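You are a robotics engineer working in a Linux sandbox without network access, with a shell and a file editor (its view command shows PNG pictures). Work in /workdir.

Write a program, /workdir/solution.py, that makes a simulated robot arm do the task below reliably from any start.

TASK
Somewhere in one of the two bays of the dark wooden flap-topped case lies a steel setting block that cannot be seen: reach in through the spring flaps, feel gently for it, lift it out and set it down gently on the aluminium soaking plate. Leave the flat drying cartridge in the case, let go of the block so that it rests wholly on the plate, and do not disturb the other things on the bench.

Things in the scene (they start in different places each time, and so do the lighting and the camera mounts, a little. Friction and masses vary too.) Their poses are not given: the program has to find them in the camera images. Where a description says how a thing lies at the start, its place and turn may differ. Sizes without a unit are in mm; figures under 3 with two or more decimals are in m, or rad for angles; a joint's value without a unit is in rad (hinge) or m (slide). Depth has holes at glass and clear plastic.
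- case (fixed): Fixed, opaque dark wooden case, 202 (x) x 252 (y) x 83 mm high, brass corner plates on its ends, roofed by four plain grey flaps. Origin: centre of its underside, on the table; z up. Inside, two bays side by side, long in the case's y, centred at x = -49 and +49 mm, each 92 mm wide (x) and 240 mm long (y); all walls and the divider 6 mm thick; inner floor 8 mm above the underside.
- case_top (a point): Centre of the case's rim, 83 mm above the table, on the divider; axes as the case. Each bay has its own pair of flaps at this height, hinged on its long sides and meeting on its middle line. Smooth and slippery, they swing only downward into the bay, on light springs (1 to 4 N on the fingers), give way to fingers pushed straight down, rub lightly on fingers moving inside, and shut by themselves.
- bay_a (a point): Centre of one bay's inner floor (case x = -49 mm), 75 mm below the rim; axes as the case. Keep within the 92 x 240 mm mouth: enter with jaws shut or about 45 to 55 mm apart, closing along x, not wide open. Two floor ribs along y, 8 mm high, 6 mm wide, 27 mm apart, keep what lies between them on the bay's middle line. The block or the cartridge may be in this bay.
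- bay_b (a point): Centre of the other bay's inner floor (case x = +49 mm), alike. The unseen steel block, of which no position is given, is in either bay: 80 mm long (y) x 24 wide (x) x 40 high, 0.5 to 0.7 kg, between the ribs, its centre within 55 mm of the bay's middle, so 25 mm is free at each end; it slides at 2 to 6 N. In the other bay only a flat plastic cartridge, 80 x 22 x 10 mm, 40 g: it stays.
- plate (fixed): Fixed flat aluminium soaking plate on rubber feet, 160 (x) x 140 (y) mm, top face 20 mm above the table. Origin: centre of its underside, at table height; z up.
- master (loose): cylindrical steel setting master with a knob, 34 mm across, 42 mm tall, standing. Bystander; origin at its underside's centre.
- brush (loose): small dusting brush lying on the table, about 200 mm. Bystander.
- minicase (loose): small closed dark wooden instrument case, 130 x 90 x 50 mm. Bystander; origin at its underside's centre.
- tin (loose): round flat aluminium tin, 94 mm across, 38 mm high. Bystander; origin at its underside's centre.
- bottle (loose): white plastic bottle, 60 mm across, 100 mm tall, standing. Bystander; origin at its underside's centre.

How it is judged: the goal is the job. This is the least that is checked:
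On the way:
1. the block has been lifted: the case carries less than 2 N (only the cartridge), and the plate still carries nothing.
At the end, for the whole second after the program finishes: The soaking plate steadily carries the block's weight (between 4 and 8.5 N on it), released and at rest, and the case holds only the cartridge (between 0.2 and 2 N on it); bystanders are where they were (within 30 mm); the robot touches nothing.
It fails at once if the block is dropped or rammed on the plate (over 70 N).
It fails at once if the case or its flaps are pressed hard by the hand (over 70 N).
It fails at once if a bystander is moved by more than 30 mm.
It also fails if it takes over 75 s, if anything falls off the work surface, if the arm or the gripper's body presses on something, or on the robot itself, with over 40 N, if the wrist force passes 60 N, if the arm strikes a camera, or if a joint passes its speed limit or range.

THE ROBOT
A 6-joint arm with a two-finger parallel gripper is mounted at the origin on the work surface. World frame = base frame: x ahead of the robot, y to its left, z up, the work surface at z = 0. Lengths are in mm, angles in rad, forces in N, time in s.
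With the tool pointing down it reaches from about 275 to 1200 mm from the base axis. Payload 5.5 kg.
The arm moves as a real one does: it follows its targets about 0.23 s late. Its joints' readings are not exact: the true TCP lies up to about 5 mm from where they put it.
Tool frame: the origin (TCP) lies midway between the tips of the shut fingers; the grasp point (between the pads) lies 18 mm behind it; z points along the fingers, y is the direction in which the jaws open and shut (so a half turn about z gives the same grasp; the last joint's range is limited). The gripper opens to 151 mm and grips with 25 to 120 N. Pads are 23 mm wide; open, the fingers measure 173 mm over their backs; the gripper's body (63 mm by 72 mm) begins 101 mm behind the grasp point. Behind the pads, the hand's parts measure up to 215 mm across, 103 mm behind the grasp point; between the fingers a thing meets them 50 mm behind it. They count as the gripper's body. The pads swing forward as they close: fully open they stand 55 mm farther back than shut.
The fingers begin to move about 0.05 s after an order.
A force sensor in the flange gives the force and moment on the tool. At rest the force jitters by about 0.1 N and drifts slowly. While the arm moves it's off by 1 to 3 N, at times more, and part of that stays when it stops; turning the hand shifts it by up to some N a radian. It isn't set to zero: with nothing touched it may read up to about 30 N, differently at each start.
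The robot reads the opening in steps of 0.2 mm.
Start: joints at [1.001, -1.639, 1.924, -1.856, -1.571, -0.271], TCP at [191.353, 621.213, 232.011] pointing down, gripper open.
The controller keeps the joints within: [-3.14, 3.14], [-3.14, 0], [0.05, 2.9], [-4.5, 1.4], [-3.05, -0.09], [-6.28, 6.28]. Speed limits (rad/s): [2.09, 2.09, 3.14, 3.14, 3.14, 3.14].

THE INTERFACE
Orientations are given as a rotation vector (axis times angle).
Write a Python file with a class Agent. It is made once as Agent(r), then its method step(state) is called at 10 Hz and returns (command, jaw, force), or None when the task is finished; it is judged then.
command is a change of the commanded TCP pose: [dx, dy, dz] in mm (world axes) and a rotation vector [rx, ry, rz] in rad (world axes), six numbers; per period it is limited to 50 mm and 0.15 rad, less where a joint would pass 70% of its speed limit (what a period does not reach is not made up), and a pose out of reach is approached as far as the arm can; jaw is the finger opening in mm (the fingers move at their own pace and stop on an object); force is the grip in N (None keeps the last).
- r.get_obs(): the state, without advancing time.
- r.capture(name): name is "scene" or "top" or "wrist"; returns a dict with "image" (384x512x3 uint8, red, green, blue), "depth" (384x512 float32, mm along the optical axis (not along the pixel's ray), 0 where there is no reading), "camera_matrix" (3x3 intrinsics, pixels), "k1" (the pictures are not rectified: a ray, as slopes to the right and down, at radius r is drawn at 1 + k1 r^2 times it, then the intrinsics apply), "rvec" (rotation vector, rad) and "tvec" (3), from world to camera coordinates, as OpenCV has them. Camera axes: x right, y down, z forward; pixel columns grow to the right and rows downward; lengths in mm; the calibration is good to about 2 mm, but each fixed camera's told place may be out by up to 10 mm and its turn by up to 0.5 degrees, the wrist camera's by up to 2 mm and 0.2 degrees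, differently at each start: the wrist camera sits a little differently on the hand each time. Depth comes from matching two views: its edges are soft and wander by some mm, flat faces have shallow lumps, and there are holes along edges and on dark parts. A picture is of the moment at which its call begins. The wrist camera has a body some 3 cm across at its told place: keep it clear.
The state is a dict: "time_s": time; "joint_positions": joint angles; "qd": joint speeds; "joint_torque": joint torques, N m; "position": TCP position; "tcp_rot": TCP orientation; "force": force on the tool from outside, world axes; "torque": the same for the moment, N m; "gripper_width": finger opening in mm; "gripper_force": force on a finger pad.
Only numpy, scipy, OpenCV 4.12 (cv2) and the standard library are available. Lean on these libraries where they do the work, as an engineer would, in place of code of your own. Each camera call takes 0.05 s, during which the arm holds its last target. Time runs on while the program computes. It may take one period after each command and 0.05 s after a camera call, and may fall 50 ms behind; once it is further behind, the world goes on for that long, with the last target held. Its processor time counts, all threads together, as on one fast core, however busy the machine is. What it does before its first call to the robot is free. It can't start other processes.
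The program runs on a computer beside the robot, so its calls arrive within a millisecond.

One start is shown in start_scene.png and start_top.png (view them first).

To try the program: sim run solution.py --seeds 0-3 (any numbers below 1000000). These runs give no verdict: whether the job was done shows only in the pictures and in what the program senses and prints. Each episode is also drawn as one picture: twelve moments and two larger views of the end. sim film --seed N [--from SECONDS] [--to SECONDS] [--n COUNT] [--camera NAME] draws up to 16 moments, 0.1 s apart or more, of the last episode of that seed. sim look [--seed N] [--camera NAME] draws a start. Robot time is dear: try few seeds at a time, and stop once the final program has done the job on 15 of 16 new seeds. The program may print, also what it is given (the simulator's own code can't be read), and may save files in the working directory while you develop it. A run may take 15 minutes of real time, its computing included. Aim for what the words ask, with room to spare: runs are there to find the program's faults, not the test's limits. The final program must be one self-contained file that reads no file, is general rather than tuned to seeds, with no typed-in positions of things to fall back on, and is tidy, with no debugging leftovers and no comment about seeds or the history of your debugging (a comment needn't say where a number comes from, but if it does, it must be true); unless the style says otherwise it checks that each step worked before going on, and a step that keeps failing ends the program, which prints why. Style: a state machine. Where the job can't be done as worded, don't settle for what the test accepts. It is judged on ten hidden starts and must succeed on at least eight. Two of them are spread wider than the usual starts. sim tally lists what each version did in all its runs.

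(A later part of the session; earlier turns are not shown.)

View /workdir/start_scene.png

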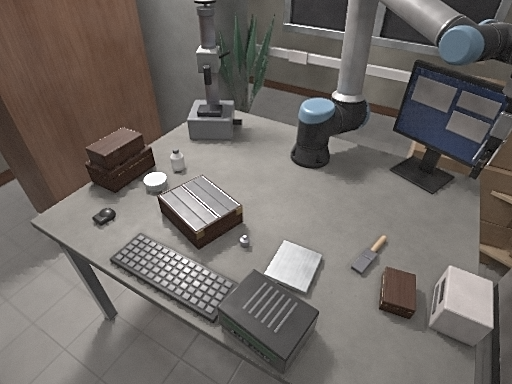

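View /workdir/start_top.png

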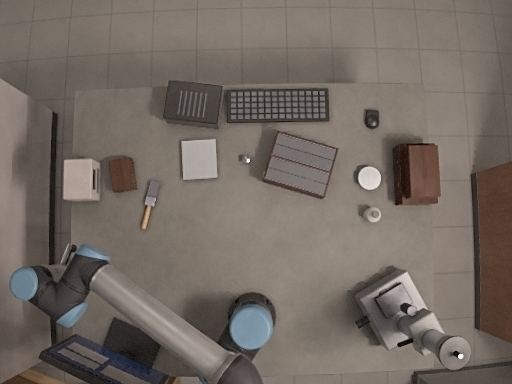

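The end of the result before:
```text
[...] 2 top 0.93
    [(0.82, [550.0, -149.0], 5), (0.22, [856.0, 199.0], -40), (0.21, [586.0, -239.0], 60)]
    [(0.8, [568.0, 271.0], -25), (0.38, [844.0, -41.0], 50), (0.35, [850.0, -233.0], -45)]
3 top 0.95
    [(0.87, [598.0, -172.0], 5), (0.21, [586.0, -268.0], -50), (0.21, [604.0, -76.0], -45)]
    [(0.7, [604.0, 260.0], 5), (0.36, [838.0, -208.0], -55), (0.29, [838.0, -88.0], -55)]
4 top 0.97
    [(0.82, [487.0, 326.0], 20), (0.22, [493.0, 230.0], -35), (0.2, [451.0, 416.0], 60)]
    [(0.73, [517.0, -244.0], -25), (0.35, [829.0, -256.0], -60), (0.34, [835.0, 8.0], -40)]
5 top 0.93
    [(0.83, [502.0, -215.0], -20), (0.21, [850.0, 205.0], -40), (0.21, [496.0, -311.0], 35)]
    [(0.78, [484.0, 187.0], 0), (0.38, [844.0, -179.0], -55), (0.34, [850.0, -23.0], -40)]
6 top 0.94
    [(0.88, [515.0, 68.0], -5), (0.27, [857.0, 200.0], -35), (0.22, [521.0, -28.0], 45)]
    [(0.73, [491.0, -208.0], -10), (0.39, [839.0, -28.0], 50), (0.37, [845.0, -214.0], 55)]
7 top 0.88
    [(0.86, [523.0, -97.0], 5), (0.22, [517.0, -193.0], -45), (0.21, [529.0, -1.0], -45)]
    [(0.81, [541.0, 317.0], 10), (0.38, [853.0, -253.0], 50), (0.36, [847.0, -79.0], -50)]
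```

```bash
cd /workdir; cat > mot.py <<'E'
import numpy as np, pickle, glob
from scipy.spatial.transform import Rotation
def down(yaw):
    return Rotation.from_euler("xz", [np.pi, yaw])
class Base:
    def __init__(s,r):
        s.r=r; s.g=None; s.jaw=151.; s.grip=25.; s.log=[]; s.d={}; s.tag=''
    def step(s,st):
        s.st=st
        if s.g is None:
            s.p=st['position'].copy(); s.R=Rotation.from_rotvec(st['tcp_rot']); s.g=s.main()
        s.log.append(dict(st,cmd=s.p.copy(),tag=s.tag,jaw=s.jaw))
        try: c=next(s.g)
        except StopIteration:
            n=len(glob.glob(f'/workdir/data/{s.name}_*.pkl'))
            pickle.dump(dict(s.d,log=s.log),open(f'/workdir/data/{s.name}_{n}.pkl','wb'))
            return None
        return (np.zeros(6) if c is None else c), s.jaw, s.grip
    def to(s,p,R):
        c=np.r_[p-s.p,(R*s.R.inv()).as_rotvec()]; s.p=np.array(p,float); s.R=R; return c
    def move(s,p,yaw=None,v=300.):
        p0,R0=s.p.copy(),s.R
        w=np.zeros(3) if yaw is None else (down(yaw)*R0.inv()).as_rotvec()
        n=int(np.ceil(10*1.57*max(np.linalg.norm(p-p0)/v,np.linalg.norm(w)/1.0,0.15)))
        for i in range(1,n+1):
            u=(1-np.cos(np.pi*i/n))/2
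            yield s.to(p0+u*(p-p0),Rotation.from_rotvec(u*w)*R0)
    def line(s,p,v):
        p0=s.p.copy(); n=int(np.ceil(10*np.linalg.norm(p-p0)/v))
        for i in range(1,n+1): yield s.to(p0+i/n*(p-p0),s.R)
    def wait(s,n):
        for _ in range(n): yield None
E
(cat mot.py; sed '/^if __name__/,$d' per.py; cat <<'E'
class Agent(Base):
    name='w'
    def main(s):
        case,plate=[f[0] for f in survey(s.r.capture('top'))]
        s.d['case']=case; s.d['plate']=plate
        yaw=case[2]+np.pi/2
        ex=np.array([np.cos(yaw),np.sin(yaw)])
        yield from s.move(np.r_[plate[1]-20*ex,250],yaw,400); yield from s.wait(6)
        s.d['wp']=s.r.capture('wrist')
        yield from s.move(np.r_[case[1]-20*ex,260],yaw,400); yield from s.wait(6)
        s.d['wc']=s.r.capture('wrist')
        s.jaw=50
        yield from s.move(np.r_[case[1]+rot2(case[2])@[-49,0],110],yaw); yield from s.wait(8)
        s.d['wb']=s.r.capture('wrist')
        s.jaw=0
        yield from s.wait(10)
        s.d['wb0']=s.r.capture('wrist')
E
) > probe1.py; sim run probe1.py --seeds 0-3; python3 -c "
import pickle,cv2,numpy as np,viz
rows=[]
for i in range(4):
    d=pickle.load(open(f'data/w_{i}.pkl','rb'))
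    rows.append(np.hstack([d[k]['image'][...,::-1] for k in ('wp','wc','wb','wb0')]))
    if i==0: rows.append(np.hstack([viz.hm(d[k]) for k in ('wp','wc','wb','wb0')]))
cv2.imwrite('m.png',np.vstack(rows))"
```

View /workdir/m.png

```text
seed 0: ran (11.25 s, 0.3 s of it while the program computed)
  peaks (forces smoothed over 0.04 s; joint_speed as a share of its limit): {'wrist_N': 1.28, 'joint_speed': 0.42}
seed 1: ran (9.77 s, 0.33 s of it while the program computed)
  peaks (forces smoothed over 0.04 s; joint_speed as a share of its limit): {'wrist_N': 1.27, 'joint_speed': 0.31}
seed 2: ran (11.32 s, 0.28 s of it while the program computed)
  peaks (forces smoothed over 0.04 s; joint_speed as a share of its limit): {'wrist_N': 1.27, 'joint_speed': 0.54}
seed 3: ran (9.52 s, 0.27 s of it while the program computed)
  peaks (forces smoothed over 0.04 s; joint_speed as a share of its limit): {'wrist_N': 1.25, 'joint_speed': 0.33}
seed 0 drawn, picture: /workdir/pics/film_12_0.png
seed 1 drawn, picture: /workdir/pics/film_12_1.png
seed 2 drawn, picture: /workdir/pics/film_12_2.png
seed 3 drawn, picture: /workdir/pics/film_12_3.png
4 run
```

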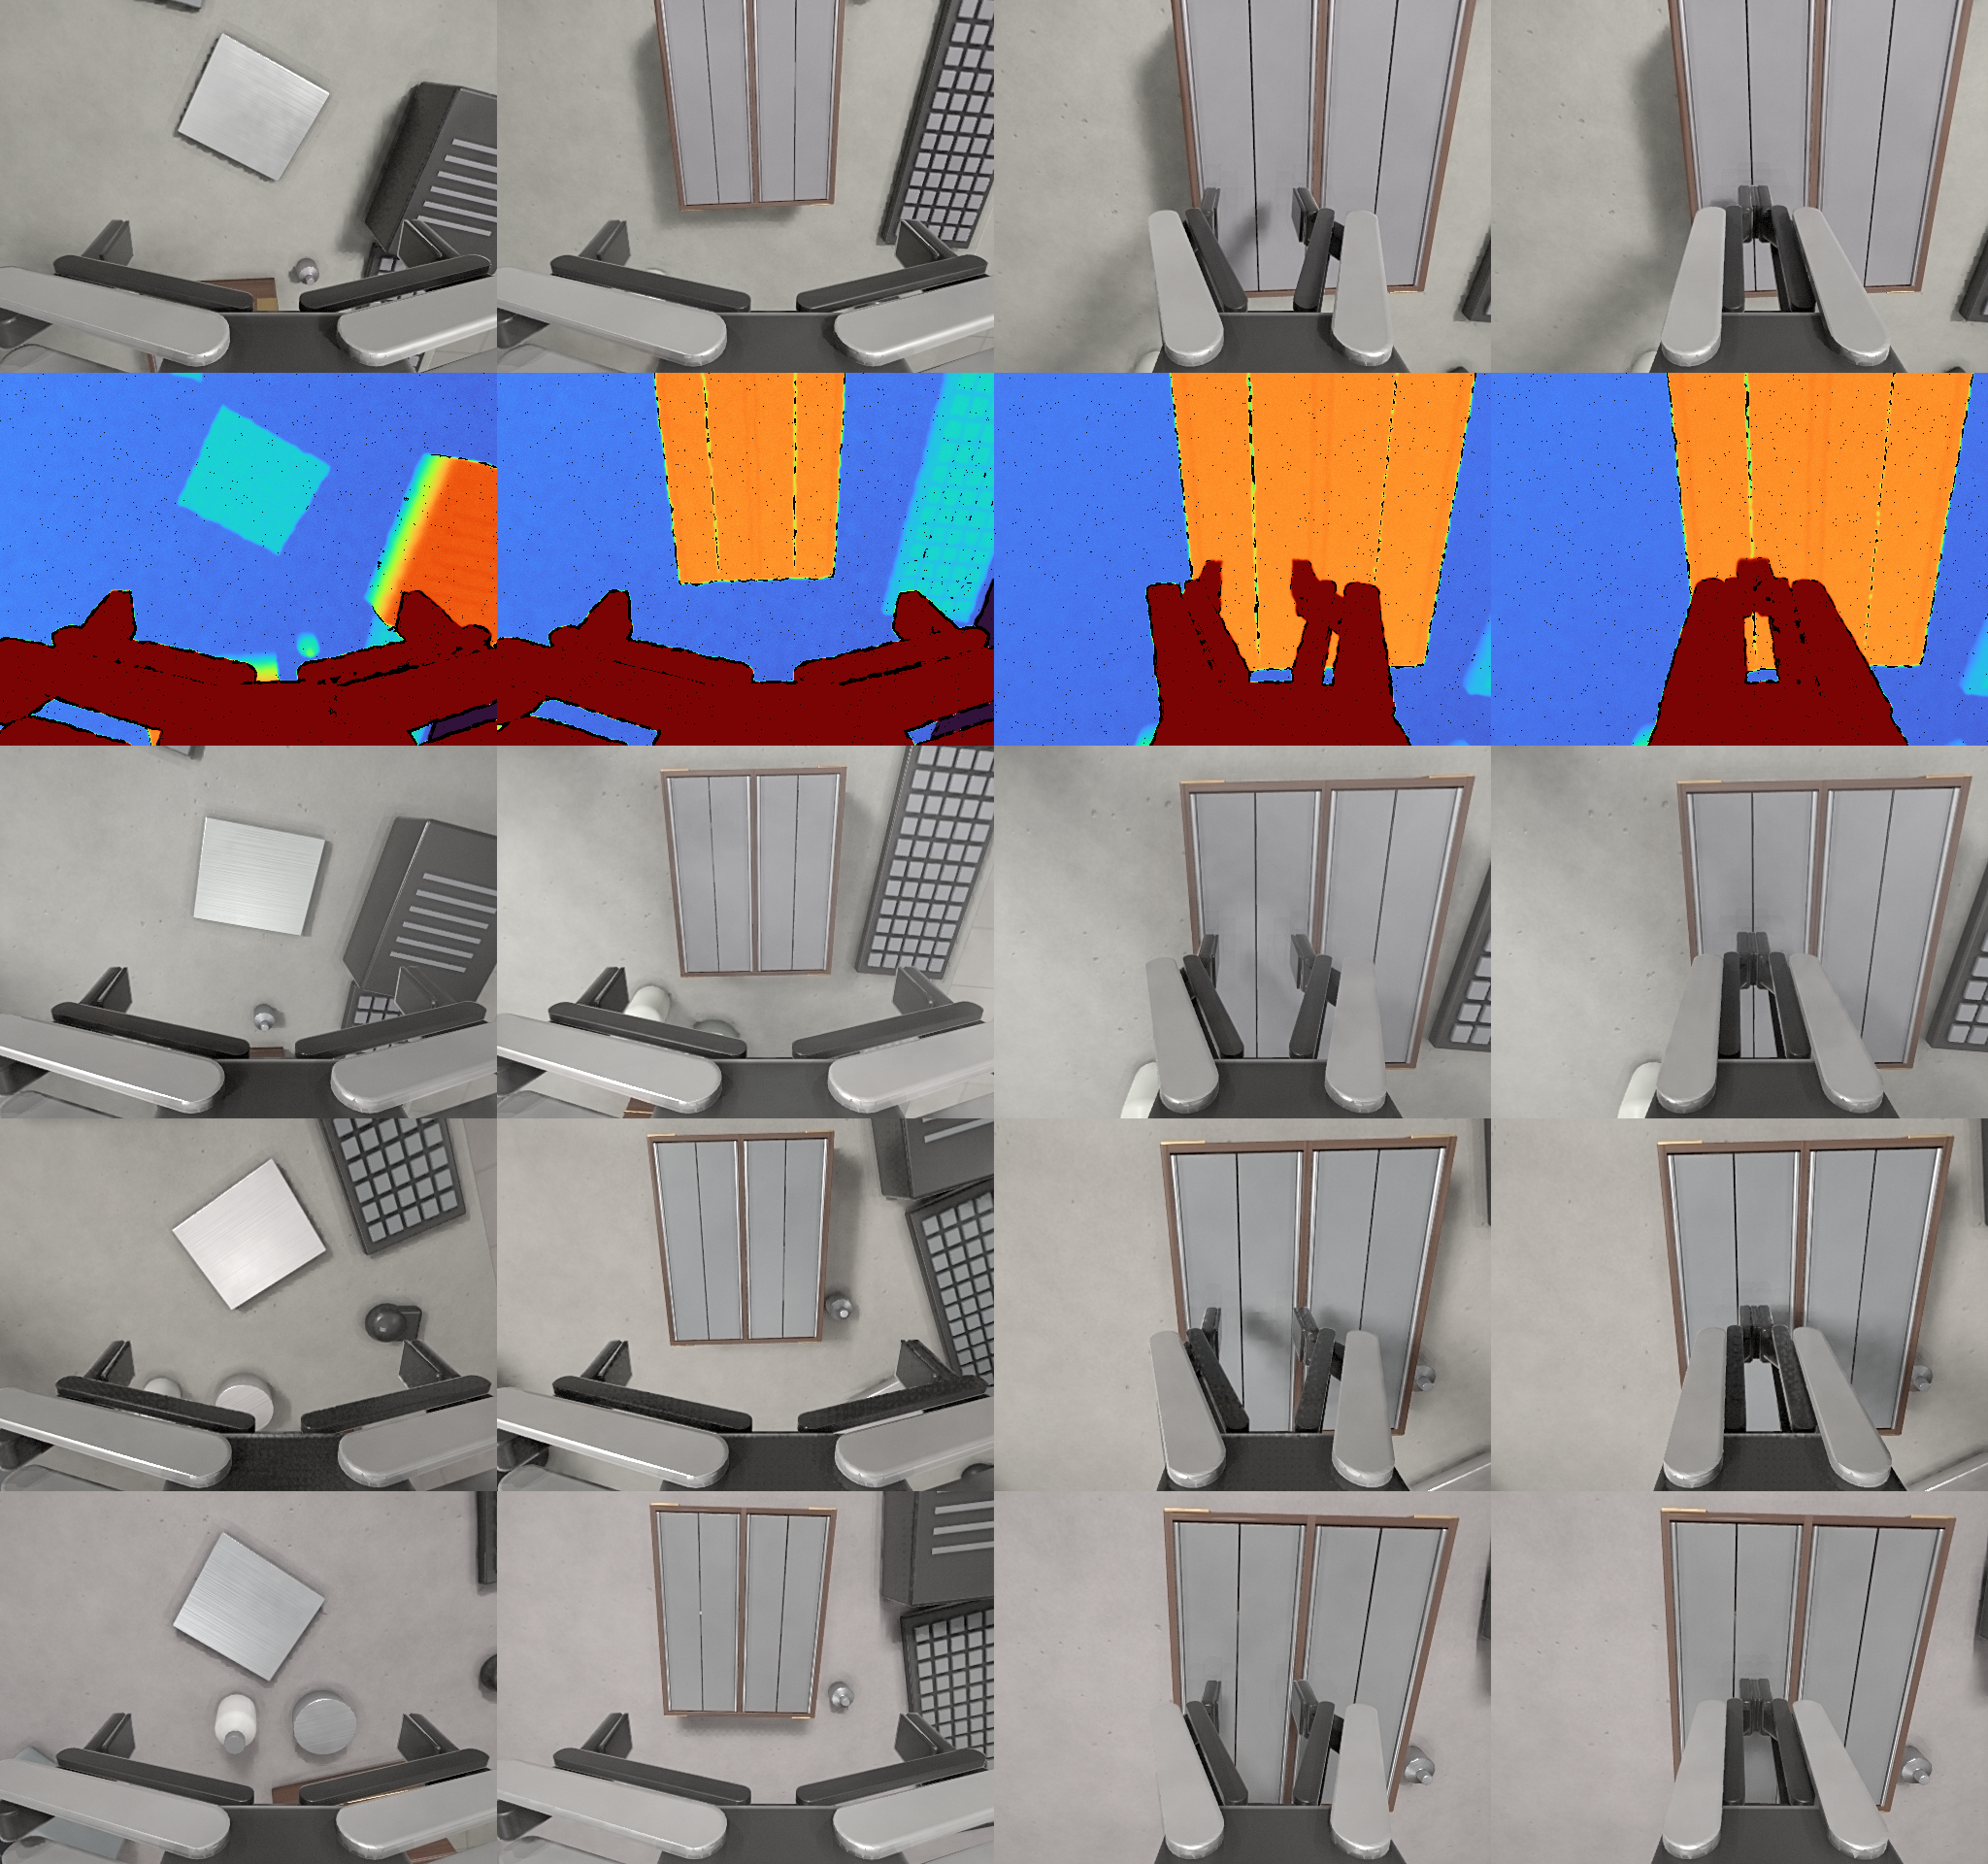

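```bash
cd /workdir; cat > a.py <<'E'
import pickle,cv2,numpy as np,viz
from scipy.spatial.transform import Rotation as Ro
out=[]
for i in (0,2):
  d=pickle.load(open(f'data/w_{i}.pkl','rb'))
  st=d['log'][-1]; R=Ro.from_rotvec(st['tcp_rot']).as_matrix()
  print(d['wb']['camera_matrix'][0,0], st['position'],st['cmd'])
  row=[]
  for k in('wb','wb0'):
    P=viz.cloud(d[k]); m=(d[k]['depth']>0)&(P[...,2]>100); T=(P[m]-st['position'])@R
    im=np.full((640,800,3),255,np.uint8)
    for z in range(0,-150,-10): cv2.line(im,(0,int(600+4*z)),(800,int(600+4*z)),(200,200,200)); cv2.putText(im,str(-z),(0,int(600+4*z)),0,.4,(0,0,0))
    for y in (-46,0,46): cv2.line(im,(400+4*y,0),(400+4*y,640),(0,0,255))
    col=cv2.applyColorMap(np.clip((T[:,0]+10)*6,0,255).astype(np.uint8)[:,None],cv2.COLORMAP_TURBO)[:,0]
    for p,c in zip(T,col): cv2.circle(im,(int(400+4*p[1]),int(600+4*p[2])),1,c.tolist(),-1)
    row.append(im)
  out.append(np.hstack(row))
cv2.imwrite('m.png',np.vstack(out))
for l in d['log']: print(round(l['time_s'],2),l['cmd'].round(1),l['position'].round(1),l['force'].round(1),l['torque'].round(3),round(l['gripper_width'],1),l['jaw'],round(l['gripper_force'],1))
E
python3 a.py
```

View /workdir/m.png

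```text
345.75948430863076 [ 501.31921738 -153.36585271  110.02132284] [ 501.27782221 -153.35335773  110.        ]
345.75948430863076 [526.06349477 172.7291047  110.04974678] [526.03655886 172.70108224 110.        ]
0.0 [191.4 621.2 232. ] [191.4 621.2 232. ] [  8.1  15.6 -26.2] [ 0.395 -0.483 -0.166] 150.9 151.0 0.0
0.45 [192.1 619.8 232. ] [191.4 621.2 232. ] [  8.2  15.7 -26. ] [ 0.412 -0.474 -0.161] 150.9 151.0 0.0
0.55 [194.3 615.5 232.1] [191.6 620.7 232. ] [  7.7  15.9 -26.6] [ 0.437 -0.457 -0.167] 150.9 151.0 0.0
0.65 [197.9 608.4 232.3] [192.6 618.7 232.1] [  7.6  16.8 -26.1] [ 0.477 -0.444 -0.161] 150.9 151.0 0.0
0.75 [202.9 598.6 232.5] [194.8 614.6 232.1] [  6.9  16.1 -25.7] [ 0.493 -0.425 -0.17 ] 150.9 151.0 0.0
0.85 [209.3 586.1 232.7] [198.2 607.9 232.3] [  7.8  15.7 -26.1] [ 0.497 -0.431 -0.164] 150.9 151.0 0.0
0.95 [217.  570.9 233. ] [203.  598.7 232.6] [  7.1  15.7 -26.8] [ 0.495 -0.42  -0.163] 150.9 151.0 0.0
1.05 [226.1 553.3 233.4] [209.2 586.7 232.7] [  7.5  16.5 -26.2] [ 0.486 -0.428 -0.162] 150.9 151.0 0.0
1.15 [236.3 533.2 233.8] [216.8 572.2 233.2] [  8.2  16.5 -26.4] [ 0.484 -0.428 -0.165] 150.9 151.0 0.0
1.25 [247.8 510.9 234.3] [225.7 555.2 233.6] [  7.3  16.5 -26.2] [ 0.487 -0.419 -0.165] 150.9 151.0 0.0
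1.35 [260.3 486.4 234.8] [235.9 535.7 234.1] [  7.2  17.3 -27.9] [ 0.482 -0.432 -0.166] 150.9 151.0 0.0
1.45 [273.8 460.  235.3] [247.3 513.9 234.6] [  7.6  15.1 -26.4] [ 0.468 -0.426 -0.161] 150.9 151.0 0.0
1.55 [288.2 431.7 235.9] [259.8 490.  235.2] [  7.6  17.2 -26. ] [ 0.472 -0.438 -0.174] 150.9 151.0 0.0
1.65 [303.5 401.9 236.5] [273.3 464.1 235.7] [  8.1  17.4 -25.1] [ 0.479 -0.452 -0.171] 150.9 151.0 0.0
1.75 [319.5 370.6 237.1] [287.7 436.4 236.3] [  7.8  17.3 -26.8] [ 0.46  -0.434 -0.172] 150.9 151.0 0.0
1.85 [336.1 338.1 237.8] [302.9 407.1 236.9] [  9.  16. -27.] [ 0.45  -0.447 -0.166] 150.9 151.0 0.0
1.95 [353.3 304.6 238.5] [318.9 376.3 237.5] [  9.9  16.1 -27. ] [ 0.446 -0.461 -0.178] 150.9 151.0 0.0
2.05 [370.8 270.3 239.2] [335.6 344.4 238.2] [  9.9  16.3 -26. ] [ 0.443 -0.459 -0.158] 150.9 151.0 0.0
2.15 [388.6 235.4 239.9] [352.6 311.4 238.7] [  7.2  17.  -27. ] [ 0.444 -0.458 -0.17 ] 150.9 151.0 0.0
2.25 [406.6 200.2 240.6] [370.  277.7 239.3] [  8.8  15.9 -25.1] [ 0.432 -0.463 -0.172] 150.9 151.0 0.0
2.35 [424.7 164.9 241.4] [387.7 243.3 239.9] [  8.4  16.  -26.8] [ 0.404 -0.473 -0.164] 150.9 151.0 0.0
2.45 [442.7 129.7 242.1] [405.6 208.6 240.6] [  8.   17.1 -26.8] [ 0.432 -0.473 -0.174] 150.9 151.0 0.0
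2.55 [460.5  94.8 242.8] [423.5 173.7 241.3] [  8.1  15.8 -26.4] [ 0.407 -0.477 -0.161] 150.9 151.0 0.0
2.65 [478.1  60.5 243.5] [441.3 138.8 242.1] [  9.   15.7 -26.2] [ 0.402 -0.481 -0.164] 150.9 151.0 0.0
2.75 [495.2  27.  244.2] [459.  104.2 242.8] [  9.4  17.2 -28. ] [ 0.399 -0.483 -0.16 ] 150.9 151.0 0.0
2.85 [511.8  -5.5 244.9] [476.3  70.  243.6] [  9.1  14.4 -25.4] [ 0.383 -0.502 -0.163] 150.9 151.0 0.0
2.95 [527.8 -36.8 245.5] [493.3  36.5 244.4] [  9.5  15.8 -25.6] [ 0.382 -0.505 -0.161] 150.9 151.0 0.0
3.05 [543.1 -66.7 246.1] [509.7   3.8 245.2] [  8.4  14.1 -25. ] [ 0.379 -0.531 -0.17 ] 150.9 151.0 0.0
3.15 [557.5 -94.9 246.7] [525.5 -27.7 245.9] [  9.3  15.8 -26.9] [ 0.377 -0.512 -0.174] 150.9 151.0 0.0
3.25 [ 571.1 -121.3  247.2] [540.6 -57.8 246.5] [  9.   15.  -25.7] [ 0.367 -0.526 -0.173] 150.9 151.0 0.0
3.35 [ 583.6 -145.8  247.7] [555.  -86.4 247.2] [  8.4  13.7 -26. ] [ 0.344 -0.531 -0.165] 150.9 151.0 0.0
3.45 [ 595.  -168.2  248.2] [ 568.4 -113.3  247.6] [  8.4  15.3 -25.2] [ 0.351 -0.526 -0.167] 150.9 151.0 0.0
3.55 [ 605.3 -188.2  248.6] [ 580.9 -138.2  248.1] [  9.6  14.2 -27.5] [ 0.352 -0.525 -0.171] 150.9 151.0 0.0
3.65 [ 614.3 -205.9  249. ] [ 592.4 -161.1  248.5] [  8.2  15.2 -27. ] [ 0.353 -0.53  -0.17 ] 150.9 151.0 0.0
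3.75 [ 622.  -221.   249.3] [ 602.7 -181.7  248.9] [  9.1  15.2 -26.8] [ 0.333 -0.541 -0.163] 150.9 151.0 0.0
3.85 [ 628.4 -233.6  249.5] [ 611.8 -199.9  249.2] [  9.9  15.  -26. ] [ 0.319 -0.543 -0.162] 150.9 151.0 0.0
3.95 [ 633.5 -243.4  249.7] [ 619.7 -215.5  249.4] [  9.1  15.7 -26.8] [ 0.325 -0.54  -0.161] 150.9 151.0 0.0
4.05 [ 637.1 -250.5  249.9] [ 626.2 -228.7  249.6] [  9.3  15.1 -26.3] [ 0.328 -0.552 -0.17 ] 150.9 151.0 0.0
4.15 [ 639.3 -254.7  250. ] [ 631.5 -239.   249.8] [  9.2  14.8 -26.6] [ 0.331 -0.549 -0.162] 150.9 151.0 0.0
4.25 [ 640.  -256.1  250. ] [ 635.3 -246.8  249.9] [  9.4  14.6 -25.9] [ 0.321 -0.56  -0.161] 150.9 151.0 0.0
4.35 [ 640.  -256.1  250. ] [ 637.7 -251.6  249.9] [  9.   14.7 -26.9] [ 0.321 -0.546 -0.16 ] 150.9 151.0 0.0
4.45 [ 640.  -256.1  250. ] [ 639.  -254.2  250. ] [  9.3  15.7 -26.7] [ 0.365 -0.535 -0.178] 150.9 151.0 0.0
4.55 [ 640.  -256.1  250. ] [ 639.6 -255.3  250. ] [  9.2  15.9 -26.3] [ 0.39  -0.518 -0.166] 150.9 151.0 0.0
4.65 [ 640.  -256.1  250. ] [ 639.8 -255.8  250. ] [  9.   15.8 -26.4] [ 0.4   -0.506 -0.165] 150.9 151.0 0.0
4.75 [ 640.  -256.1  250. ] [ 639.9 -256.   250. ] [  8.8  15.4 -26. ] [ 0.404 -0.517 -0.162] 150.9 151.0 0.0
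4.85 [ 640.  -256.1  250. ] [ 640.  -256.1  250. ] [  8.8  15.4 -26.4] [ 0.409 -0.499 -0.183] 150.9 151.0 0.0
5.0 [ 639.2 -252.4  250.1] [ 640. -256.  250.] [  8.8  15.5 -26.2] [ 0.367 -0.513 -0.168] 150.9 151.0 0.0
5.1 [ 637.  -241.3  250.4] [ 639.7 -254.6  250. ] [  8.6  14.7 -26.9] [ 0.263 -0.545 -0.155] 150.9 151.0 0.0
5.2 [ 633.4 -223.3  250.8] [ 638.7 -249.6  250.1] [  9.2  13.3 -27.1] [ 0.202 -0.542 -0.174] 150.9 151.0 0.0
5.3 [ 628.6 -199.   251.5] [ 636.7 -239.   250.4] [ 10.1  13.6 -27. ] [ 0.173 -0.559 -0.168] 150.9 151.0 0.0
5.4 [ 622.7 -169.5  252.2] [ 633.4 -222.2  250.8] [  8.3  14.9 -28.1] [ 0.196 -0.538 -0.172] 150.9 151.0 0.0
5.5 [ 615.9 -135.8  253.1] [ 629.3 -199.5  251.6] [  8.   13.2 -26.3] [ 0.207 -0.542 -0.159] 150.9 151.0 0.0
5.6 [608.6 -99.2 254. ] [ 624.  -171.6  252.4] [  8.9  14.5 -25.7] [ 0.264 -0.538 -0.164] 150.9 151.0 0.0
5.7 [601.  -61.1 255. ] [ 618.  -139.4  253.2] [  9.2  14.1 -25.3] [ 0.299 -0.532 -0.167] 150.9 151.0 0.0
5.8 [593.4 -23.1 256. ] [ 611.3 -104.3  254.2] [ 10.   14.4 -25.8] [ 0.34  -0.51  -0.164] 150.9 151.0 0.0
5.9 [586.1  13.5 256.9] [604.2 -67.5 255.1] [  9.1  13.  -24.8] [ 0.38  -0.502 -0.166] 150.9 151.0 0.0
6.0 [579.3  47.2 257.8] [597.  -30.6 256.1] [ 10.7  16.4 -25.1] [ 0.432 -0.507 -0.162] 150.9 151.0 0.0
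6.1 [573.4  76.8 258.5] [589.7   5.2 256.9] [  9.6  16.6 -25.3] [ 0.483 -0.479 -0.166] 150.9 151.0 0.0
6.2 [568.6 101.  259.2] [582.9  38.3 257.7] [  8.6  15.8 -25.6] [ 0.521 -0.487 -0.162] 150.9 151.0 0.0
6.3 [565.  119.  259.6] [576.7  67.7 258.4] [  7.4  14.6 -26.1] [ 0.559 -0.463 -0.165] 150.9 151.0 0.0
6.4 [562.7 130.1 259.9] [571.5  92.  259. ] [  8.4  16.4 -27.2] [ 0.584 -0.455 -0.16 ] 150.9 151.0 0.0
6.5 [562.  133.9 260. ] [567.4 110.6 259.5] [  7.5  16.2 -26.8] [ 0.597 -0.455 -0.153] 150.9 151.0 0.0
6.6 [562.  133.9 260. ] [564.6 122.7 259.8] [  8.5  15.7 -26.4] [ 0.569 -0.467 -0.158] 150.9 151.0 0.0
6.7 [562.  133.9 260. ] [563.1 129.  259.9] [  9.8  15.9 -26. ] [ 0.502 -0.488 -0.178] 150.9 151.0 0.0
6.8 [562.  133.9 260. ] [562.5 131.9 260. ] [  8.7  15.4 -26.3] [ 0.442 -0.483 -0.165] 150.9 151.0 0.0
6.9 [562.  133.9 260. ] [562.2 133.1 260. ] [  8.6  15.2 -25.7] [ 0.408 -0.488 -0.16 ] 150.9 151.0 0.0
7.0 [562.  133.9 260. ] [562.1 133.5 260. ] [  8.9  15.7 -26.2] [ 0.397 -0.487 -0.164] 150.9 151.0 0.0
7.1 [562.  133.9 260. ] [562.  133.8 260. ] [  8.9  15.5 -26.3] [ 0.389 -0.493 -0.157] 150.9 151.0 0.0
7.25 [560.9 135.  255.5] [562.  133.9 259.9] [  8.9  15.2 -26.3] [ 0.367 -0.51  -0.167] 146.3 50 0.0
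7.35 [557.8 138.4 242.5] [561.7 134.3 258.4] [  9.7  15.2 -24.8] [ 0.338 -0.52  -0.158] 134.3 50 0.0
7.45 [553.  143.6 222.5] [560.5 135.9 252.5] [  9.2  15.8 -24.8] [ 0.323 -0.549 -0.16 ] 118.7 50 0.0
7.55 [547.1 149.9 198. ] [557.8 139.  240.5] [ 10.1  15.5 -25. ] [ 0.328 -0.537 -0.162] 99.9 50 0.0
7.65 [540.9 156.7 172. ] [553.8 143.6 222.6] [  8.3  14.6 -25.7] [ 0.345 -0.537 -0.17 ] 80.6 50 0.0
7.75 [535.  163.  147.5] [548.7 149.3 200.6] [  8.1  15.6 -25.4] [ 0.375 -0.52  -0.167] 64.4 50 0.0
7.85 [530.2 168.2 127.5] [543.1 155.4 176.6] [  9.8  15.7 -25.9] [ 0.406 -0.49  -0.166] 50.4 50 0.0
7.95 [527.1 171.5 114.5] [537.5 161.3 154. ] [  8.4  16.1 -26.2] [ 0.431 -0.462 -0.163] 50.1 50 0.0
8.05 [526.  172.7 110. ] [532.6 166.2 135. ] [  8.5  16.4 -28.2] [ 0.452 -0.452 -0.165] 50.1 50 0.0
8.15 [526.  172.7 110. ] [529.1 169.5 122. ] [  7.9  15.2 -27.3] [ 0.444 -0.441 -0.166] 50.1 50 0.0
8.25 [526.  172.7 110. ] [527.3 171.3 115.2] [  9.   15.  -26.6] [ 0.415 -0.463 -0.172] 50.1 50 0.0
8.35 [526.  172.7 110. ] [526.5 172.2 112.1] [  8.6  14.9 -25.7] [ 0.398 -0.48  -0.159] 50.1 50 0.0
8.45 [526.  172.7 110. ] [526.2 172.5 110.9] [  8.8  15.5 -25.8] [ 0.39  -0.486 -0.171] 50.1 50 0.0
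8.55 [526.  172.7 110. ] [526.1 172.6 110.3] [  9.   15.4 -26.2] [ 0.392 -0.488 -0.168] 50.1 50 0.0
8.65 [526.  172.7 110. ] [526.1 172.7 110.2] [  9.2  15.1 -26.3] [ 0.394 -0.496 -0.159] 50.1 50 0.0
8.75 [526.  172.7 110. ] [526.  172.7 110.1] [  9.1  15.4 -26.2] [ 0.387 -0.493 -0.158] 50.1 50 0.0
8.85 [526.  172.7 110. ] [526.  172.7 110. ] [  9.2  15.4 -26.2] [ 0.387 -0.504 -0.164] 50.1 50 0.0
9.0 [526.  172.7 110. ] [526.1 172.7 110. ] [  9.1  15.4 -26.2] [ 0.385 -0.497 -0.173] 43.7 0 0.0
9.1 [526.  172.7 110. ] [526.1 172.7 110. ] [  9.1  15.6 -26.1] [ 0.39  -0.497 -0.155] 27.7 0 0.0
9.2 [526.  172.7 110. ] [526.  172.7 110. ] [  9.1  15.4 -26.2] [ 0.382 -0.489 -0.154] 11.6 0 0.0
9.3 [526.  172.7 110. ] [526.  172.7 110. ] [  9.1  15.3 -26. ] [ 0.384 -0.491 -0.163] 0.2 0 0.0
9.4 [526.  172.7 110. ] [526.  172.7 110. ] [  9.3  15.3 -26.2] [ 0.398 -0.491 -0.17 ] 0.0 0 0.0
9.5 [526.  172.7 110. ] [526.  172.7 110. ] [  8.9  15.3 -26.2] [ 0.389 -0.491 -0.163] -0.0 0 0.0
9.6 [526.  172.7 110. ] [526.  172.7 110. ] [  9.1  15.4 -26. ] [ 0.391 -0.501 -0.168] 0.0 0 0.0
9.7 [526.  172.7 110. ] [526.  172.7 110. ] [  9.   15.3 -25.9] [ 0.391 -0.512 -0.167] -0.0 0 0.0
9.8 [526.  172.7 110. ] [526.  172.7 110. ] [  9.1  15.6 -26.2] [ 0.395 -0.486 -0.159] 0.0 0 0.0
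9.9 [526.  172.7 110. ] [526.1 172.7 110. ] [  9.   15.5 -26.2] [ 0.393 -0.49  -0.168] 0.0 0 0.0
```

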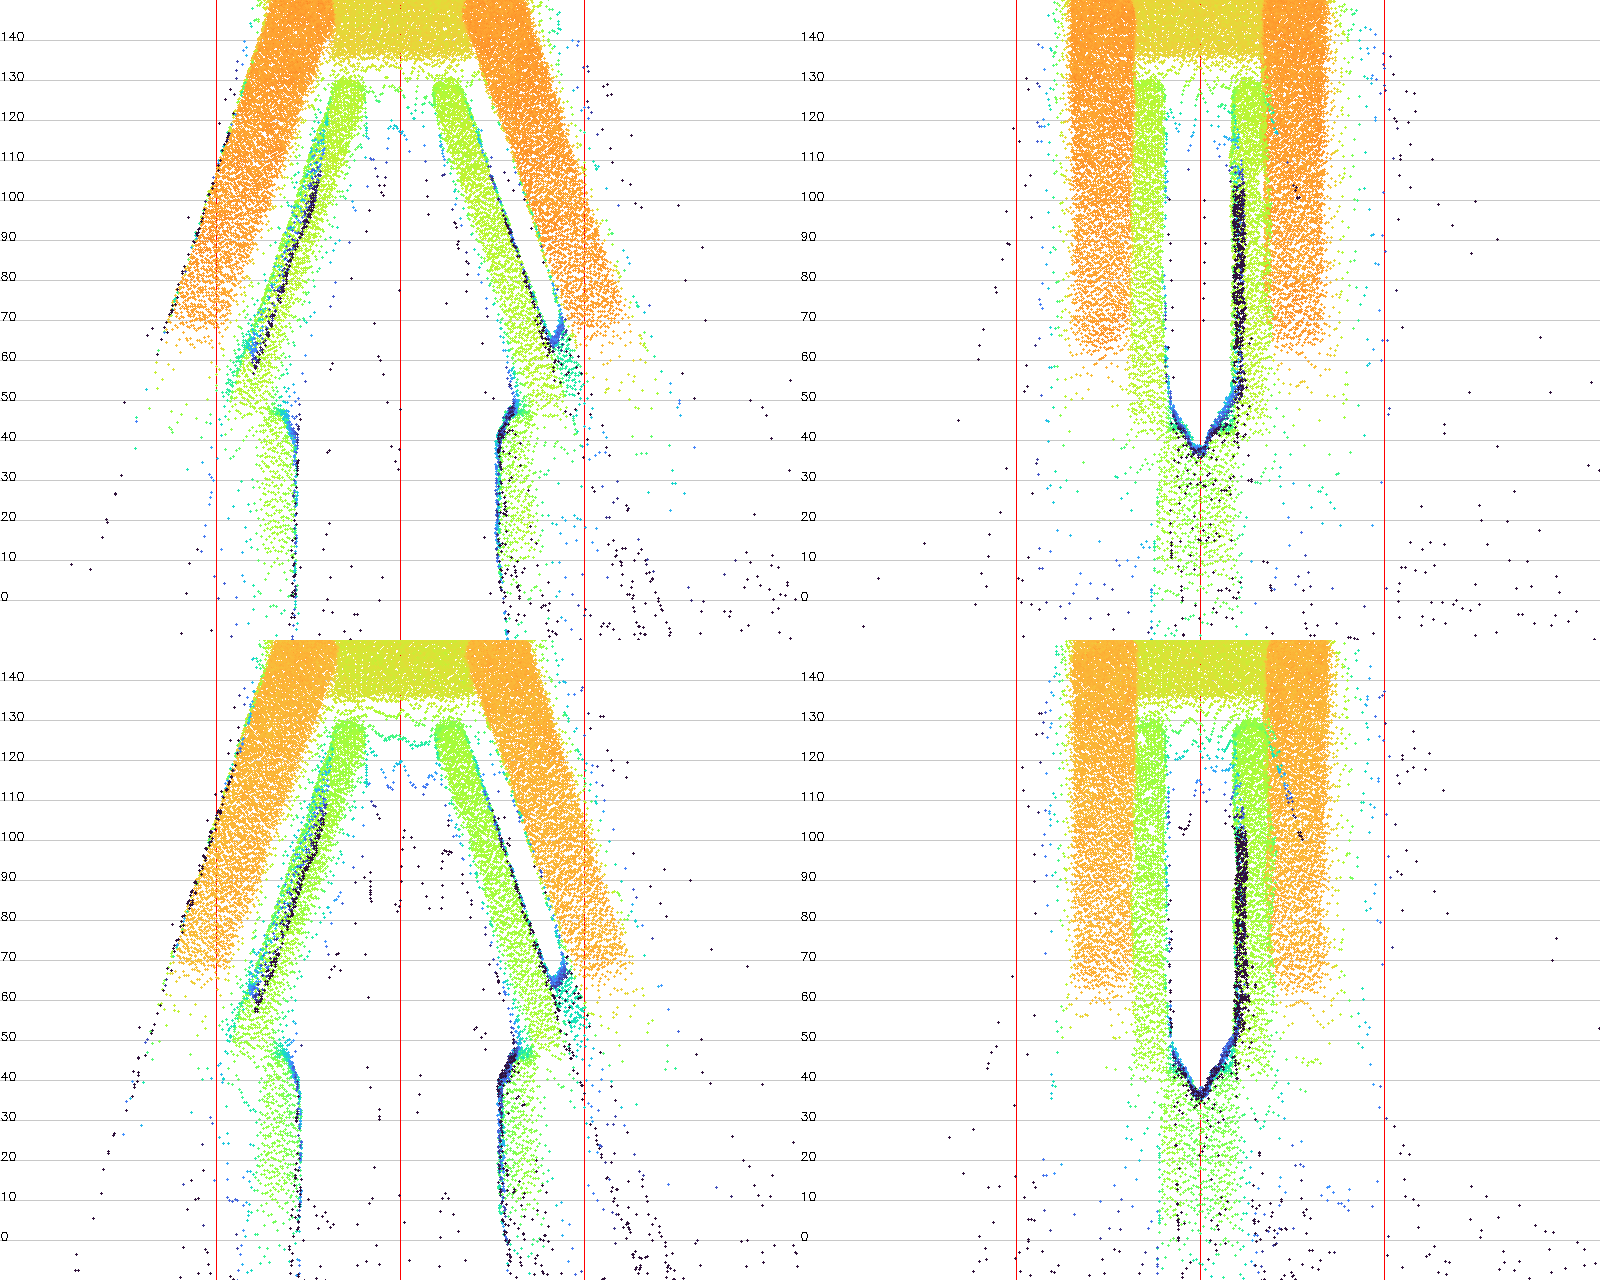

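```bash
cd /workdir; cat > per2.py <<'E'
from scipy.ndimage import map_coordinates
def measure_box(shot, guess, box):
    points = point_cloud(shot)
    cell, half = 2.0, 220.0
    points = points[(np.abs(points[:, :2] - guess.xy).max(axis=1) < half)]
    level = table_plane(points) @ np.r_[guess.xy, 1.0]
    corner = guess.xy - half
    heights = height_map(points - [0, 0, level], corner, np.array([221, 221]), cell)
    score, xy, yaw = match_box(heights, corner, cell, box, guess.yaw + np.radians(np.arange(-12, 13, 1.5)))[0]
    local = (points[:, :2] - xy) @ rot2(yaw)
    top = np.median(points[np.all(np.abs(local) < np.array(box[:2]) / 2 - 15, axis=1), 2])
    face = local[np.all(np.abs(local) < np.array(box[:2]) / 2 + 12, axis=1) & (np.abs(points[:, 2] - top) < 5)]
    lo,hi=np.percentile(face,[1,99],axis=0)
    print('   level',level.round(1),'top',top.round(1),'ext',(hi-lo).round(1),'mid',((hi+lo)/2).round(1))
    return score, Pose(xy, yaw, top)

def fit_seams(shot, case):
    grey = cv2.cvtColor(shot["image"], cv2.COLOR_RGB2GRAY).astype(np.float32)
    across = np.arange(-12.0, 12.01, 0.25)
    along = np.arange(-110.0, 110.1, 4.0)
    found = []
    for bay in (-49., 49.):
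        local = np.dstack(np.meshgrid(bay + across, along)).reshape(-1, 2)
        world = np.column_stack([case.xy + local @ rot2(case.yaw).T, np.full(len(local), case.top)])
        pixels = cv2.projectPoints(world, shot["rvec"], shot["tvec"], shot["camera_matrix"], np.array([shot["k1"], 0, 0, 0]))[0]
        strip = cv2.remap(grey, pixels.reshape(len(along), len(across), 2).astype(np.float32), None, cv2.INTER_LINEAR)
        strip = cv2.GaussianBlur(strip, (9, 1), 0)
        x = across[strip.argmin(axis=1)]
        from scipy.stats import theilslopes
        sl, ic = theilslopes(x, along, method='joint')[:2]
        print('   seam', round(ic, 2), round(np.degrees(sl), 2), np.mean(np.abs(x - ic - sl * along) < 1).round(2), (1-strip.min(1)/np.median(strip,1)).mean().round(2))
E
cat > a.py <<'E'
exec(open('per.py').read().split('if __name__')[0]); exec(open('per2.py').read())
import pickle
from scipy.spatial.transform import Rotation as Ro
for i in range(4):
    d=pickle.load(open(f'data/w_{i}.pkl','rb'))
    g=Pose(d['plate'][1],d['plate'][2],20); print(g, measure_box(d['wp'],g,PLATE))
    g=Pose(d['case'][1],d['case'][2],83); s,c=measure_box(d['wc'],g,CASE); print(g,s,c)
    fit_seams(d['wc'],c); fit_seams(d['wb'],c)
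    P=point_cloud(d['wb']); print('   close top',np.median(P[abs(P[:,2]-83)<10,2]))
    st=d['log'][-1]; R=Ro.from_rotvec(st['tcp_rot']).as_matrix()
    for k in ('wb','wb0'):
        T=(point_cloud(d[k])-st['position'])@R
        for z0,z1,x0 in ((-120,-70,15),(-35,-10,7)):
            m=(T[:,2]>z0)&(T[:,2]<z1)&(T[:,0]>x0)&(T[:,0]<40)
            y=T[m,1]; print('   hand',k,z0,m.sum(),((np.median(y[y>0])+np.median(y[y<0]))/2).round(2),np.median(T[m,0]).round(2),end='')
        print()
E
python3 a.py
```

```text
   level 0.3 top 388.2 ext [134.8  75. ] mid [-13.  -11.5]
Pose(xy=array([568.09136242, 270.91727367]), yaw=np.float64(-0.4363323129985824), top=20) (0.3516765534877777, Pose(xy=array([574.09136242, 274.91727367]), yaw=np.float64(-0.41015237421866746), top=np.float64(388.16979173027556)))
   level 0.4 top 376.1 ext [189.9  69.4] mid [-15.4 -21.9]
Pose(xy=array([ 550.09136242, -149.08272633]), yaw=np.float64(0.08726646259971647), top=83) 0.1012653112411499 Pose(xy=array([ 562.09136242, -155.08272633]), yaw=np.float64(-0.12217304763960309), top=np.float64(376.10128453835483))
   seam -10.88 0.0 0.12 nan
   seam -9.38 0.0 0.04 nan
   seam -12.0 0.0 0.95 nan
   seam -12.0 0.0 1.0 nan
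   close top 82.38729612552814
   hand wb -120 4622 -0.44 20.28   hand wb -35 482 -0.85 11.12
   hand wb0 -120 4720 -0.56 20.2   hand wb0 -35 512 -0.58 10.94
   level -0.6 top 388.1 ext [148.5  34.8] mid [-14.6   7.5]
Pose(xy=array([603.52322215, 260.28936838]), yaw=np.float64(0.08726646259971647), top=20) (0.2672445476055145, Pose(xy=array([607.52322215, 248.28936838]), yaw=np.float64(-0.12217304763960309), top=np.float64(388.1223644550243)))
   level -0.4 top 375.5 ext [193.2  66.3] mid [-7.6 -0.1]
Pose(xy=array([ 597.52322215, -171.71063162]), yaw=np.float64(0.08726646259971647), top=83) 0.29693740606307983 Pose(xy=array([ 599.52322215, -199.71063162]), yaw=np.float64(-0.09599310885968813), top=np.float64(375.5106154897342))
   seam -6.36 3.11 0.2 nan
   seam -6.83 3.22 0.2 nan
   seam -12.0 0.0 0.96 nan
   seam -12.0 0.0 1.0 nan
   close top 81.52868641700339
   hand wb -120 4643 -1.91 19.3   hand wb -35 462 -2.06 9.95
   hand wb0 -120 4685 -2.05 19.23   hand wb0 -35 513 -1.0 10.2
   level -0.8 top 385.0 ext [119.3 108.1] mid [10.8  3.7]
Pose(xy=array([ 648.44564042, -238.00721258]), yaw=np.float64(0.17453292519943295), top=20) (0.32070428133010864, Pose(xy=array([ 628.44564042, -242.00721258]), yaw=np.float64(0.30543261909900765), top=np.float64(384.96356047538546)))
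   level -0.8 top 378.8 ext [191.2  69.7] mid [ 5.4 -0.7]
Pose(xy=array([570.44564042, 151.99278742]), yaw=np.float64(-0.4363323129985824), top=83) 0.3068138360977173 Pose(xy=array([550.44564042, 137.99278742]), yaw=np.float64(-0.619591884457987), top=np.float64(378.75440741445266))
   seam -6.55 3.71 0.16 nan
   seam -5.57 4.6 0.11 nan
   seam -12.0 0.0 0.93 nan
   seam -12.0 0.0 1.0 nan
   close top 81.1611886102692
   hand wb -120 4659 0.12 18.87   hand wb -35 528 -0.36 9.76
   hand wb0 -120 4677 -0.11 18.92   hand wb0 -35 477 -0.11 9.68
   level -3.2 top 385.0 ext [134.3  88.7] mid [-0.9 -0.6]
Pose(xy=array([ 478.92625859, -282.01474371]), yaw=np.float64(-0.7853981633974483), top=20) (0.33806341886520386, Pose(xy=array([ 468.92625859, -282.01474371]), yaw=np.float64(-0.8377580409572781), top=np.float64(385.0372147501843)))
   level -3.3 top 378.5 ext [190.6  72.4] mid [ 0.6 -2.4]
Pose(xy=array([574.92625859, 155.98525629]), yaw=np.float64(-0.2617993877991494), top=83) 0.30898115038871765 Pose(xy=array([556.92625859, 139.98525629]), yaw=np.float64(-0.0785398163397448), top=np.float64(378.46204934548564))
   seam -12.0 0.0 0.62 nan
   seam -9.87 1.33 0.34 nan
   seam -12.0 0.0 1.0 nan
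   seam -12.0 0.0 1.0 nan
   close top 79.76046195049803
   hand wb -120 4697 -0.19 18.23   hand wb -35 473 -0.43 8.87
   hand wb0 -120 4698 -0.41 18.17   hand wb0 -35 481 -0.4 8.94
<string>:31: RuntimeWarning: invalid value encountered in divide
```

```bash
cd /workdir; sed -i 's/points = points\[(np.abs(points\[:, :2\] - guess.xy).max(axis=1) < half)\]/points = points[(np.abs(points[:, :2] - guess.xy).max(axis=1) < half)\&(points[:,2]<150)]/' per2.py; python3 a.py | grep -v hand
```

```text
   level 0.3 top 20.2 ext [154.2 133.9] mid [-0.1  1.7]
Pose(xy=array([568.09136242, 270.91727367]), yaw=np.float64(-0.4363323129985824), top=20) (0.996752917766571, Pose(xy=array([562.09136242, 276.91727367]), yaw=np.float64(-0.3839724354387525), top=np.float64(20.232207346636564)))
   level 0.4 top 82.6 ext [195.5 239.9] mid [-12.9  14.7]
Pose(xy=array([ 550.09136242, -149.08272633]), yaw=np.float64(0.08726646259971647), top=83) 0.16270041465759277 Pose(xy=array([ 570.09136242, -157.08272633]), yaw=np.float64(-0.12217304763960309), top=np.float64(82.63625422179524))
   seam 1.7 2.56 0.14 0.25
   seam -0.38 4.38 0.09 0.25
   seam 3.9 2.51 0.09 0.39
   seam 3.52 -0.24 0.11 0.15
   close top 82.38729612552814
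   level -0.6 top 19.2 ext [155.  135.4] mid [-1.4  2.4]
Pose(xy=array([603.52322215, 260.28936838]), yaw=np.float64(0.08726646259971647), top=20) (0.9959462285041809, Pose(xy=array([607.52322215, 236.28936838]), yaw=np.float64(-0.09599310885968813), top=np.float64(19.167752472353744)))
   level -0.4 top 81.6 ext [210.8 246.4] mid [-3.3 10.8]
Pose(xy=array([ 597.52322215, -171.71063162]), yaw=np.float64(0.08726646259971647), top=83) 0.39738982915878296 Pose(xy=array([ 603.52322215, -201.71063162]), yaw=np.float64(-0.12217304763960309), top=np.float64(81.61097647613906))
   seam -3.81 -3.69 0.14 0.15
   seam 0.37 -0.73 0.11 0.19
   seam -1.9 -1.95 0.04 0.34
   seam -2.25 4.86 0.16 0.13
   close top 81.52868641700339
   level -0.8 top 19.1 ext [154.3 135. ] mid [1. 1.]
Pose(xy=array([ 648.44564042, -238.00721258]), yaw=np.float64(0.17453292519943295), top=20) (0.9970626831054688, Pose(xy=array([ 638.44564042, -240.00721258]), yaw=np.float64(0.148352986419518), top=np.float64(19.137450018111124)))
   level -0.8 top 81.7 ext [212.5 249.5] mid [-1.6  9.4]
Pose(xy=array([570.44564042, 151.99278742]), yaw=np.float64(-0.4363323129985824), top=83) 0.42189258337020874 Pose(xy=array([548.44564042, 139.99278742]), yaw=np.float64(-0.6457718232379019), top=np.float64(81.66296710747554))
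   seam -2.38 1.15 0.11 0.2
   seam 1.88 -3.58 0.05 0.17
   seam -2.82 1.43 0.11 0.45
   seam -4.22 -0.34 0.12 0.5
   close top 81.1611886102692
   level -3.2 top 16.7 ext [155.2 135.3] mid [-0.6  1. ]
Pose(xy=array([ 478.92625859, -282.01474371]), yaw=np.float64(-0.7853981633974483), top=20) (0.9973886013031006, Pose(xy=array([ 466.92625859, -284.01474371]), yaw=np.float64(-0.8115781021773633), top=np.float64(16.693813724288066)))
   level -3.3 top 79.4 ext [212.2 249.6] mid [2.3 9.3]
Pose(xy=array([574.92625859, 155.98525629]), yaw=np.float64(-0.2617993877991494), top=83) 0.4329724609851837 Pose(xy=array([554.92625859, 139.98525629]), yaw=np.float64(-0.05235987755982985), top=np.float64(79.39072639501846))
   seam -1.3 0.72 0.09 0.17
   seam -2.5 4.3 0.09 0.23
   seam -3.21 5.07 0.2 0.37
   seam 4.26 -0.05 0.05 0.19
   close top 79.76046195049803
```

```bash
cd /workdir; python3 - <<'E'
s=open('per2.py').read()
a=s.index('def measure_box'); b=s.index('def fit_seams')
s=s[:a]+'''def measure_box(shot, guess, box):
    cell, half = 1.5, 140
    points = point_cloud(shot)
    points = points[np.abs(points[:, :2] - guess.xy).max(axis=1) < cell * half]
    middle = np.hypot(*(points[:, :2] - guess.xy).T) < 30.0
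    top = np.median(points[middle, 2])
    face = points[np.abs(points[:, 2] - top) < 6.0]
    cols, rows = np.round((face[:, :2] - guess.xy) / cell + half).astype(int).T
    mask = np.zeros((2 * half + 1,) * 2, np.uint8)
    mask[rows, cols] = 1
    disc = cv2.getStructuringElement(cv2.MORPH_ELLIPSE, (7, 7))
    mask = cv2.morphologyEx(cv2.morphologyEx(mask, cv2.MORPH_CLOSE, disc), cv2.MORPH_OPEN, disc)
    outlines = cv2.findContours(mask, cv2.RETR_EXTERNAL, cv2.CHAIN_APPROX_SIMPLE)[0]
    outline = max(outlines, key=lambda o: cv2.pointPolygonTest(o, (half, half), True))
    centre, sides, angle = cv2.minAreaRect(outline)
    sides, yaw = cell * np.array(sides), np.radians(angle)
    if (sides[0] > sides[1]) != (box.length_x > box.length_y):
        sides, yaw = sides[::-1], yaw + np.pi / 2
    print('   sides',sides, top - table_plane(points) @ np.r_[guess.xy, 1.0])
    return 1,Pose(guess.xy + cell * (np.array(centre) - half), (yaw+np.pi/2)%np.pi-np.pi/2, top)

'''+s[b:]
open('per2.py','w').write(s)
E
python3 a.py | grep -v hand
```

```text
   sides [28.5 16.5] 396.17904131848076
Pose(xy=array([568.09136242, 270.91727367]), yaw=np.float64(-0.4363323129985824), top=20) (1, Pose(xy=array([615.34136242, 268.66727367]), yaw=np.float64(0.0), top=np.float64(396.49606055328707)))
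   sides [16.77050972 30.85773754] 405.65549361265784
Pose(xy=array([ 550.09136242, -149.08272633]), yaw=np.float64(0.08726646259971647), top=83) 1 Pose(xy=array([ 598.84138531, -147.58270344]), yaw=np.float64(-1.1071487361541847), top=np.float64(406.06988291505843))
   seam -8.66 -2.08 0.29 nan
   seam -12.0 0.0 1.0 nan
   seam -12.0 0.0 1.0 nan
   seam -12.0 0.0 1.0 nan
   close top 82.38729612552814
   sides [33.24793625 17.14167023] 396.29754659247374
Pose(xy=array([603.52322215, 260.28936838]), yaw=np.float64(0.08726646259971647), top=20) (1, Pose(xy=array([650.32319469, 257.13935922]), yaw=np.float64(0.07677188517247413), top=np.float64(395.65312493166255)))
   sides [15.44645977 33.25971508] 405.6868947766784
Pose(xy=array([ 597.52322215, -171.71063162]), yaw=np.float64(0.08726646259971647), top=83) 1 Pose(xy=array([ 644.27151317, -173.93991782]), yaw=np.float64(-1.4876550924013343), top=np.float64(405.26697241360733))
   seam -5.43 -4.09 0.11 nan
   seam -12.0 0.0 1.0 nan
   seam -12.0 0.0 1.0 nan
   seam -12.0 0.0 1.0 nan
   close top 81.52868641700339
   sides [34.21183491 16.09968853] 396.332929989101
Pose(xy=array([ 648.44564042, -238.00721258]), yaw=np.float64(0.17453292519943295), top=20) (1, Pose(xy=array([ 601.04565415, -224.05720801]), yaw=np.float64(-0.463647557351198), top=np.float64(395.56867208578046)))
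   sides [18.2452569  29.76857758] 406.0956805597741
Pose(xy=array([570.44564042, 151.99278742]), yaw=np.float64(-0.4363323129985824), top=83) 1 Pose(xy=array([525.0398787 , 166.95589166]), yaw=np.float64(0.8760580924371713), top=np.float64(405.3333607923984))
   seam -12.0 0.0 1.0 nan
   seam -9.19 -1.49 0.21 nan
   seam -12.0 0.0 1.0 nan
   seam -12.0 0.0 1.0 nan
   close top 81.1611886102692
   sides [30.85773754 16.09968853] 397.80127958746226
Pose(xy=array([ 478.92625859, -282.01474371]), yaw=np.float64(-0.7853981633974483), top=20) (1, Pose(xy=array([ 430.32626775, -275.71474829]), yaw=np.float64(-0.463647557351198), top=np.float64(394.59855271365126)))
   sides [18.01695299 33.83894634] 407.466398633876
Pose(xy=array([574.92625859, 155.98525629]), yaw=np.float64(-0.2617993877991494), top=83) 1 Pose(xy=array([524.71250203, 164.20737848]), yaw=np.float64(0.9151006998080051), top=np.float64(404.2078843813029))
   seam -12.0 0.0 1.0 nan
   seam -4.53 -5.14 0.18 nan
   seam -12.0 0.0 1.0 nan
   seam -12.0 0.0 1.0 nan
   close top 79.76046195049803
<string>:37: RuntimeWarning: invalid value encountered in divide
```

```bash
cd /workdir; sed -i 's/points = points\[np.abs(points\[:, :2\] - guess.xy).max(axis=1) < cell \* half\]/points = points[(np.abs(points[:, :2] - guess.xy).max(axis=1) < cell * half)\&(points[:,2]<150)]/' per2.py; python3 a.py | grep -v hand
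```

```text
   sides [161.80049515 140.87262726] 19.932115835963955
Pose(xy=array([568.09136242, 270.91727367]), yaw=np.float64(-0.4363323129985824), top=20) (1, Pose(xy=array([562.35219616, 277.65463939]), yaw=np.float64(-0.39707944905968695), top=np.float64(20.24913507077024)))
   sides [202.30732727 246.71356201] 82.47773902624807
Pose(xy=array([ 550.09136242, -149.08272633]), yaw=np.float64(0.08726646259971647), top=83) 1 Pose(xy=array([ 547.87249035, -136.037011  ]), yaw=np.float64(0.12891078694085478), top=np.float64(82.89212832864868))
   seam 0.62 -0.21 1.0 0.39
   seam 0.27 -0.17 1.0 0.42
   seam 0.38 -0.18 1.0 0.63
   seam 0.39 -0.51 0.7 0.44
   close top 82.38729612552814
   sides [161.57896042 142.74800491] 19.911595695078866
Pose(xy=array([603.52322215, 260.28936838]), yaw=np.float64(0.08726646259971647), top=20) (1, Pose(xy=array([606.33299846, 237.56996225]), yaw=np.float64(-0.08550531417084706), top=np.float64(19.267174034267665)))
   sides [204.03126526 253.90903473] 82.55916109033224
Pose(xy=array([ 597.52322215, -171.71063162]), yaw=np.float64(0.08726646259971647), top=83) 1 Pose(xy=array([ 599.62051219, -186.74896933]), yaw=np.float64(0.10409993766545744), top=np.float64(82.13923872726119))
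   seam 0.18 -0.31 1.0 0.29
   seam -0.28 -0.26 1.0 0.36
   seam 0.08 -0.24 1.0 0.47
   seam -0.12 -0.58 0.61 0.26
   close top 81.52868641700339
   sides [161.80202866 141.71747589] 19.783738248097606
Pose(xy=array([ 648.44564042, -238.00721258]), yaw=np.float64(0.17453292519943295), top=20) (1, Pose(xy=array([ 638.86881242, -239.83950323]), yaw=np.float64(0.15865525864892138), top=np.float64(19.019480344777076)))
   sides [204.46403503 255.42473602] 82.57195390951259
Pose(xy=array([570.44564042, 151.99278742]), yaw=np.float64(-0.4363323129985824), top=83) 1 Pose(xy=array([555.87424455, 149.54320246]), yaw=np.float64(-0.407255787059043), top=np.float64(81.8096341421369))
   seam -0.3 0.23 1.0 0.41
   seam -0.41 0.21 1.0 0.39
   seam 0.59 0.28 0.8 0.63
   seam 0.07 0.22 0.61 0.38
   close top 81.1611886102692
   sides [162.98316193 142.12296295] 19.866807718718597
Pose(xy=array([ 478.92625859, -282.01474371]), yaw=np.float64(-0.7853981633974483), top=20) (1, Pose(xy=array([ 466.7999616 , -283.68001929]), yaw=np.float64(-0.8176450494566727), top=np.float64(16.66408084490758)))
   sides [205.79477692 256.13790894] 82.75791596283035
Pose(xy=array([574.92625859, 155.98525629]), yaw=np.float64(-0.2617993877991494), top=83) 1 Pose(xy=array([557.79271367, 151.10357294]), yaw=np.float64(-0.28662111442312366), top=np.float64(79.49940171025727))
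   seam -0.06 -0.1 1.0 0.36
   seam 0.12 -0.13 1.0 0.48
   seam 0.25 0.0 0.84 0.49
   seam -4.45 3.38 0.25 0.58
   close top 79.76046195049803
```

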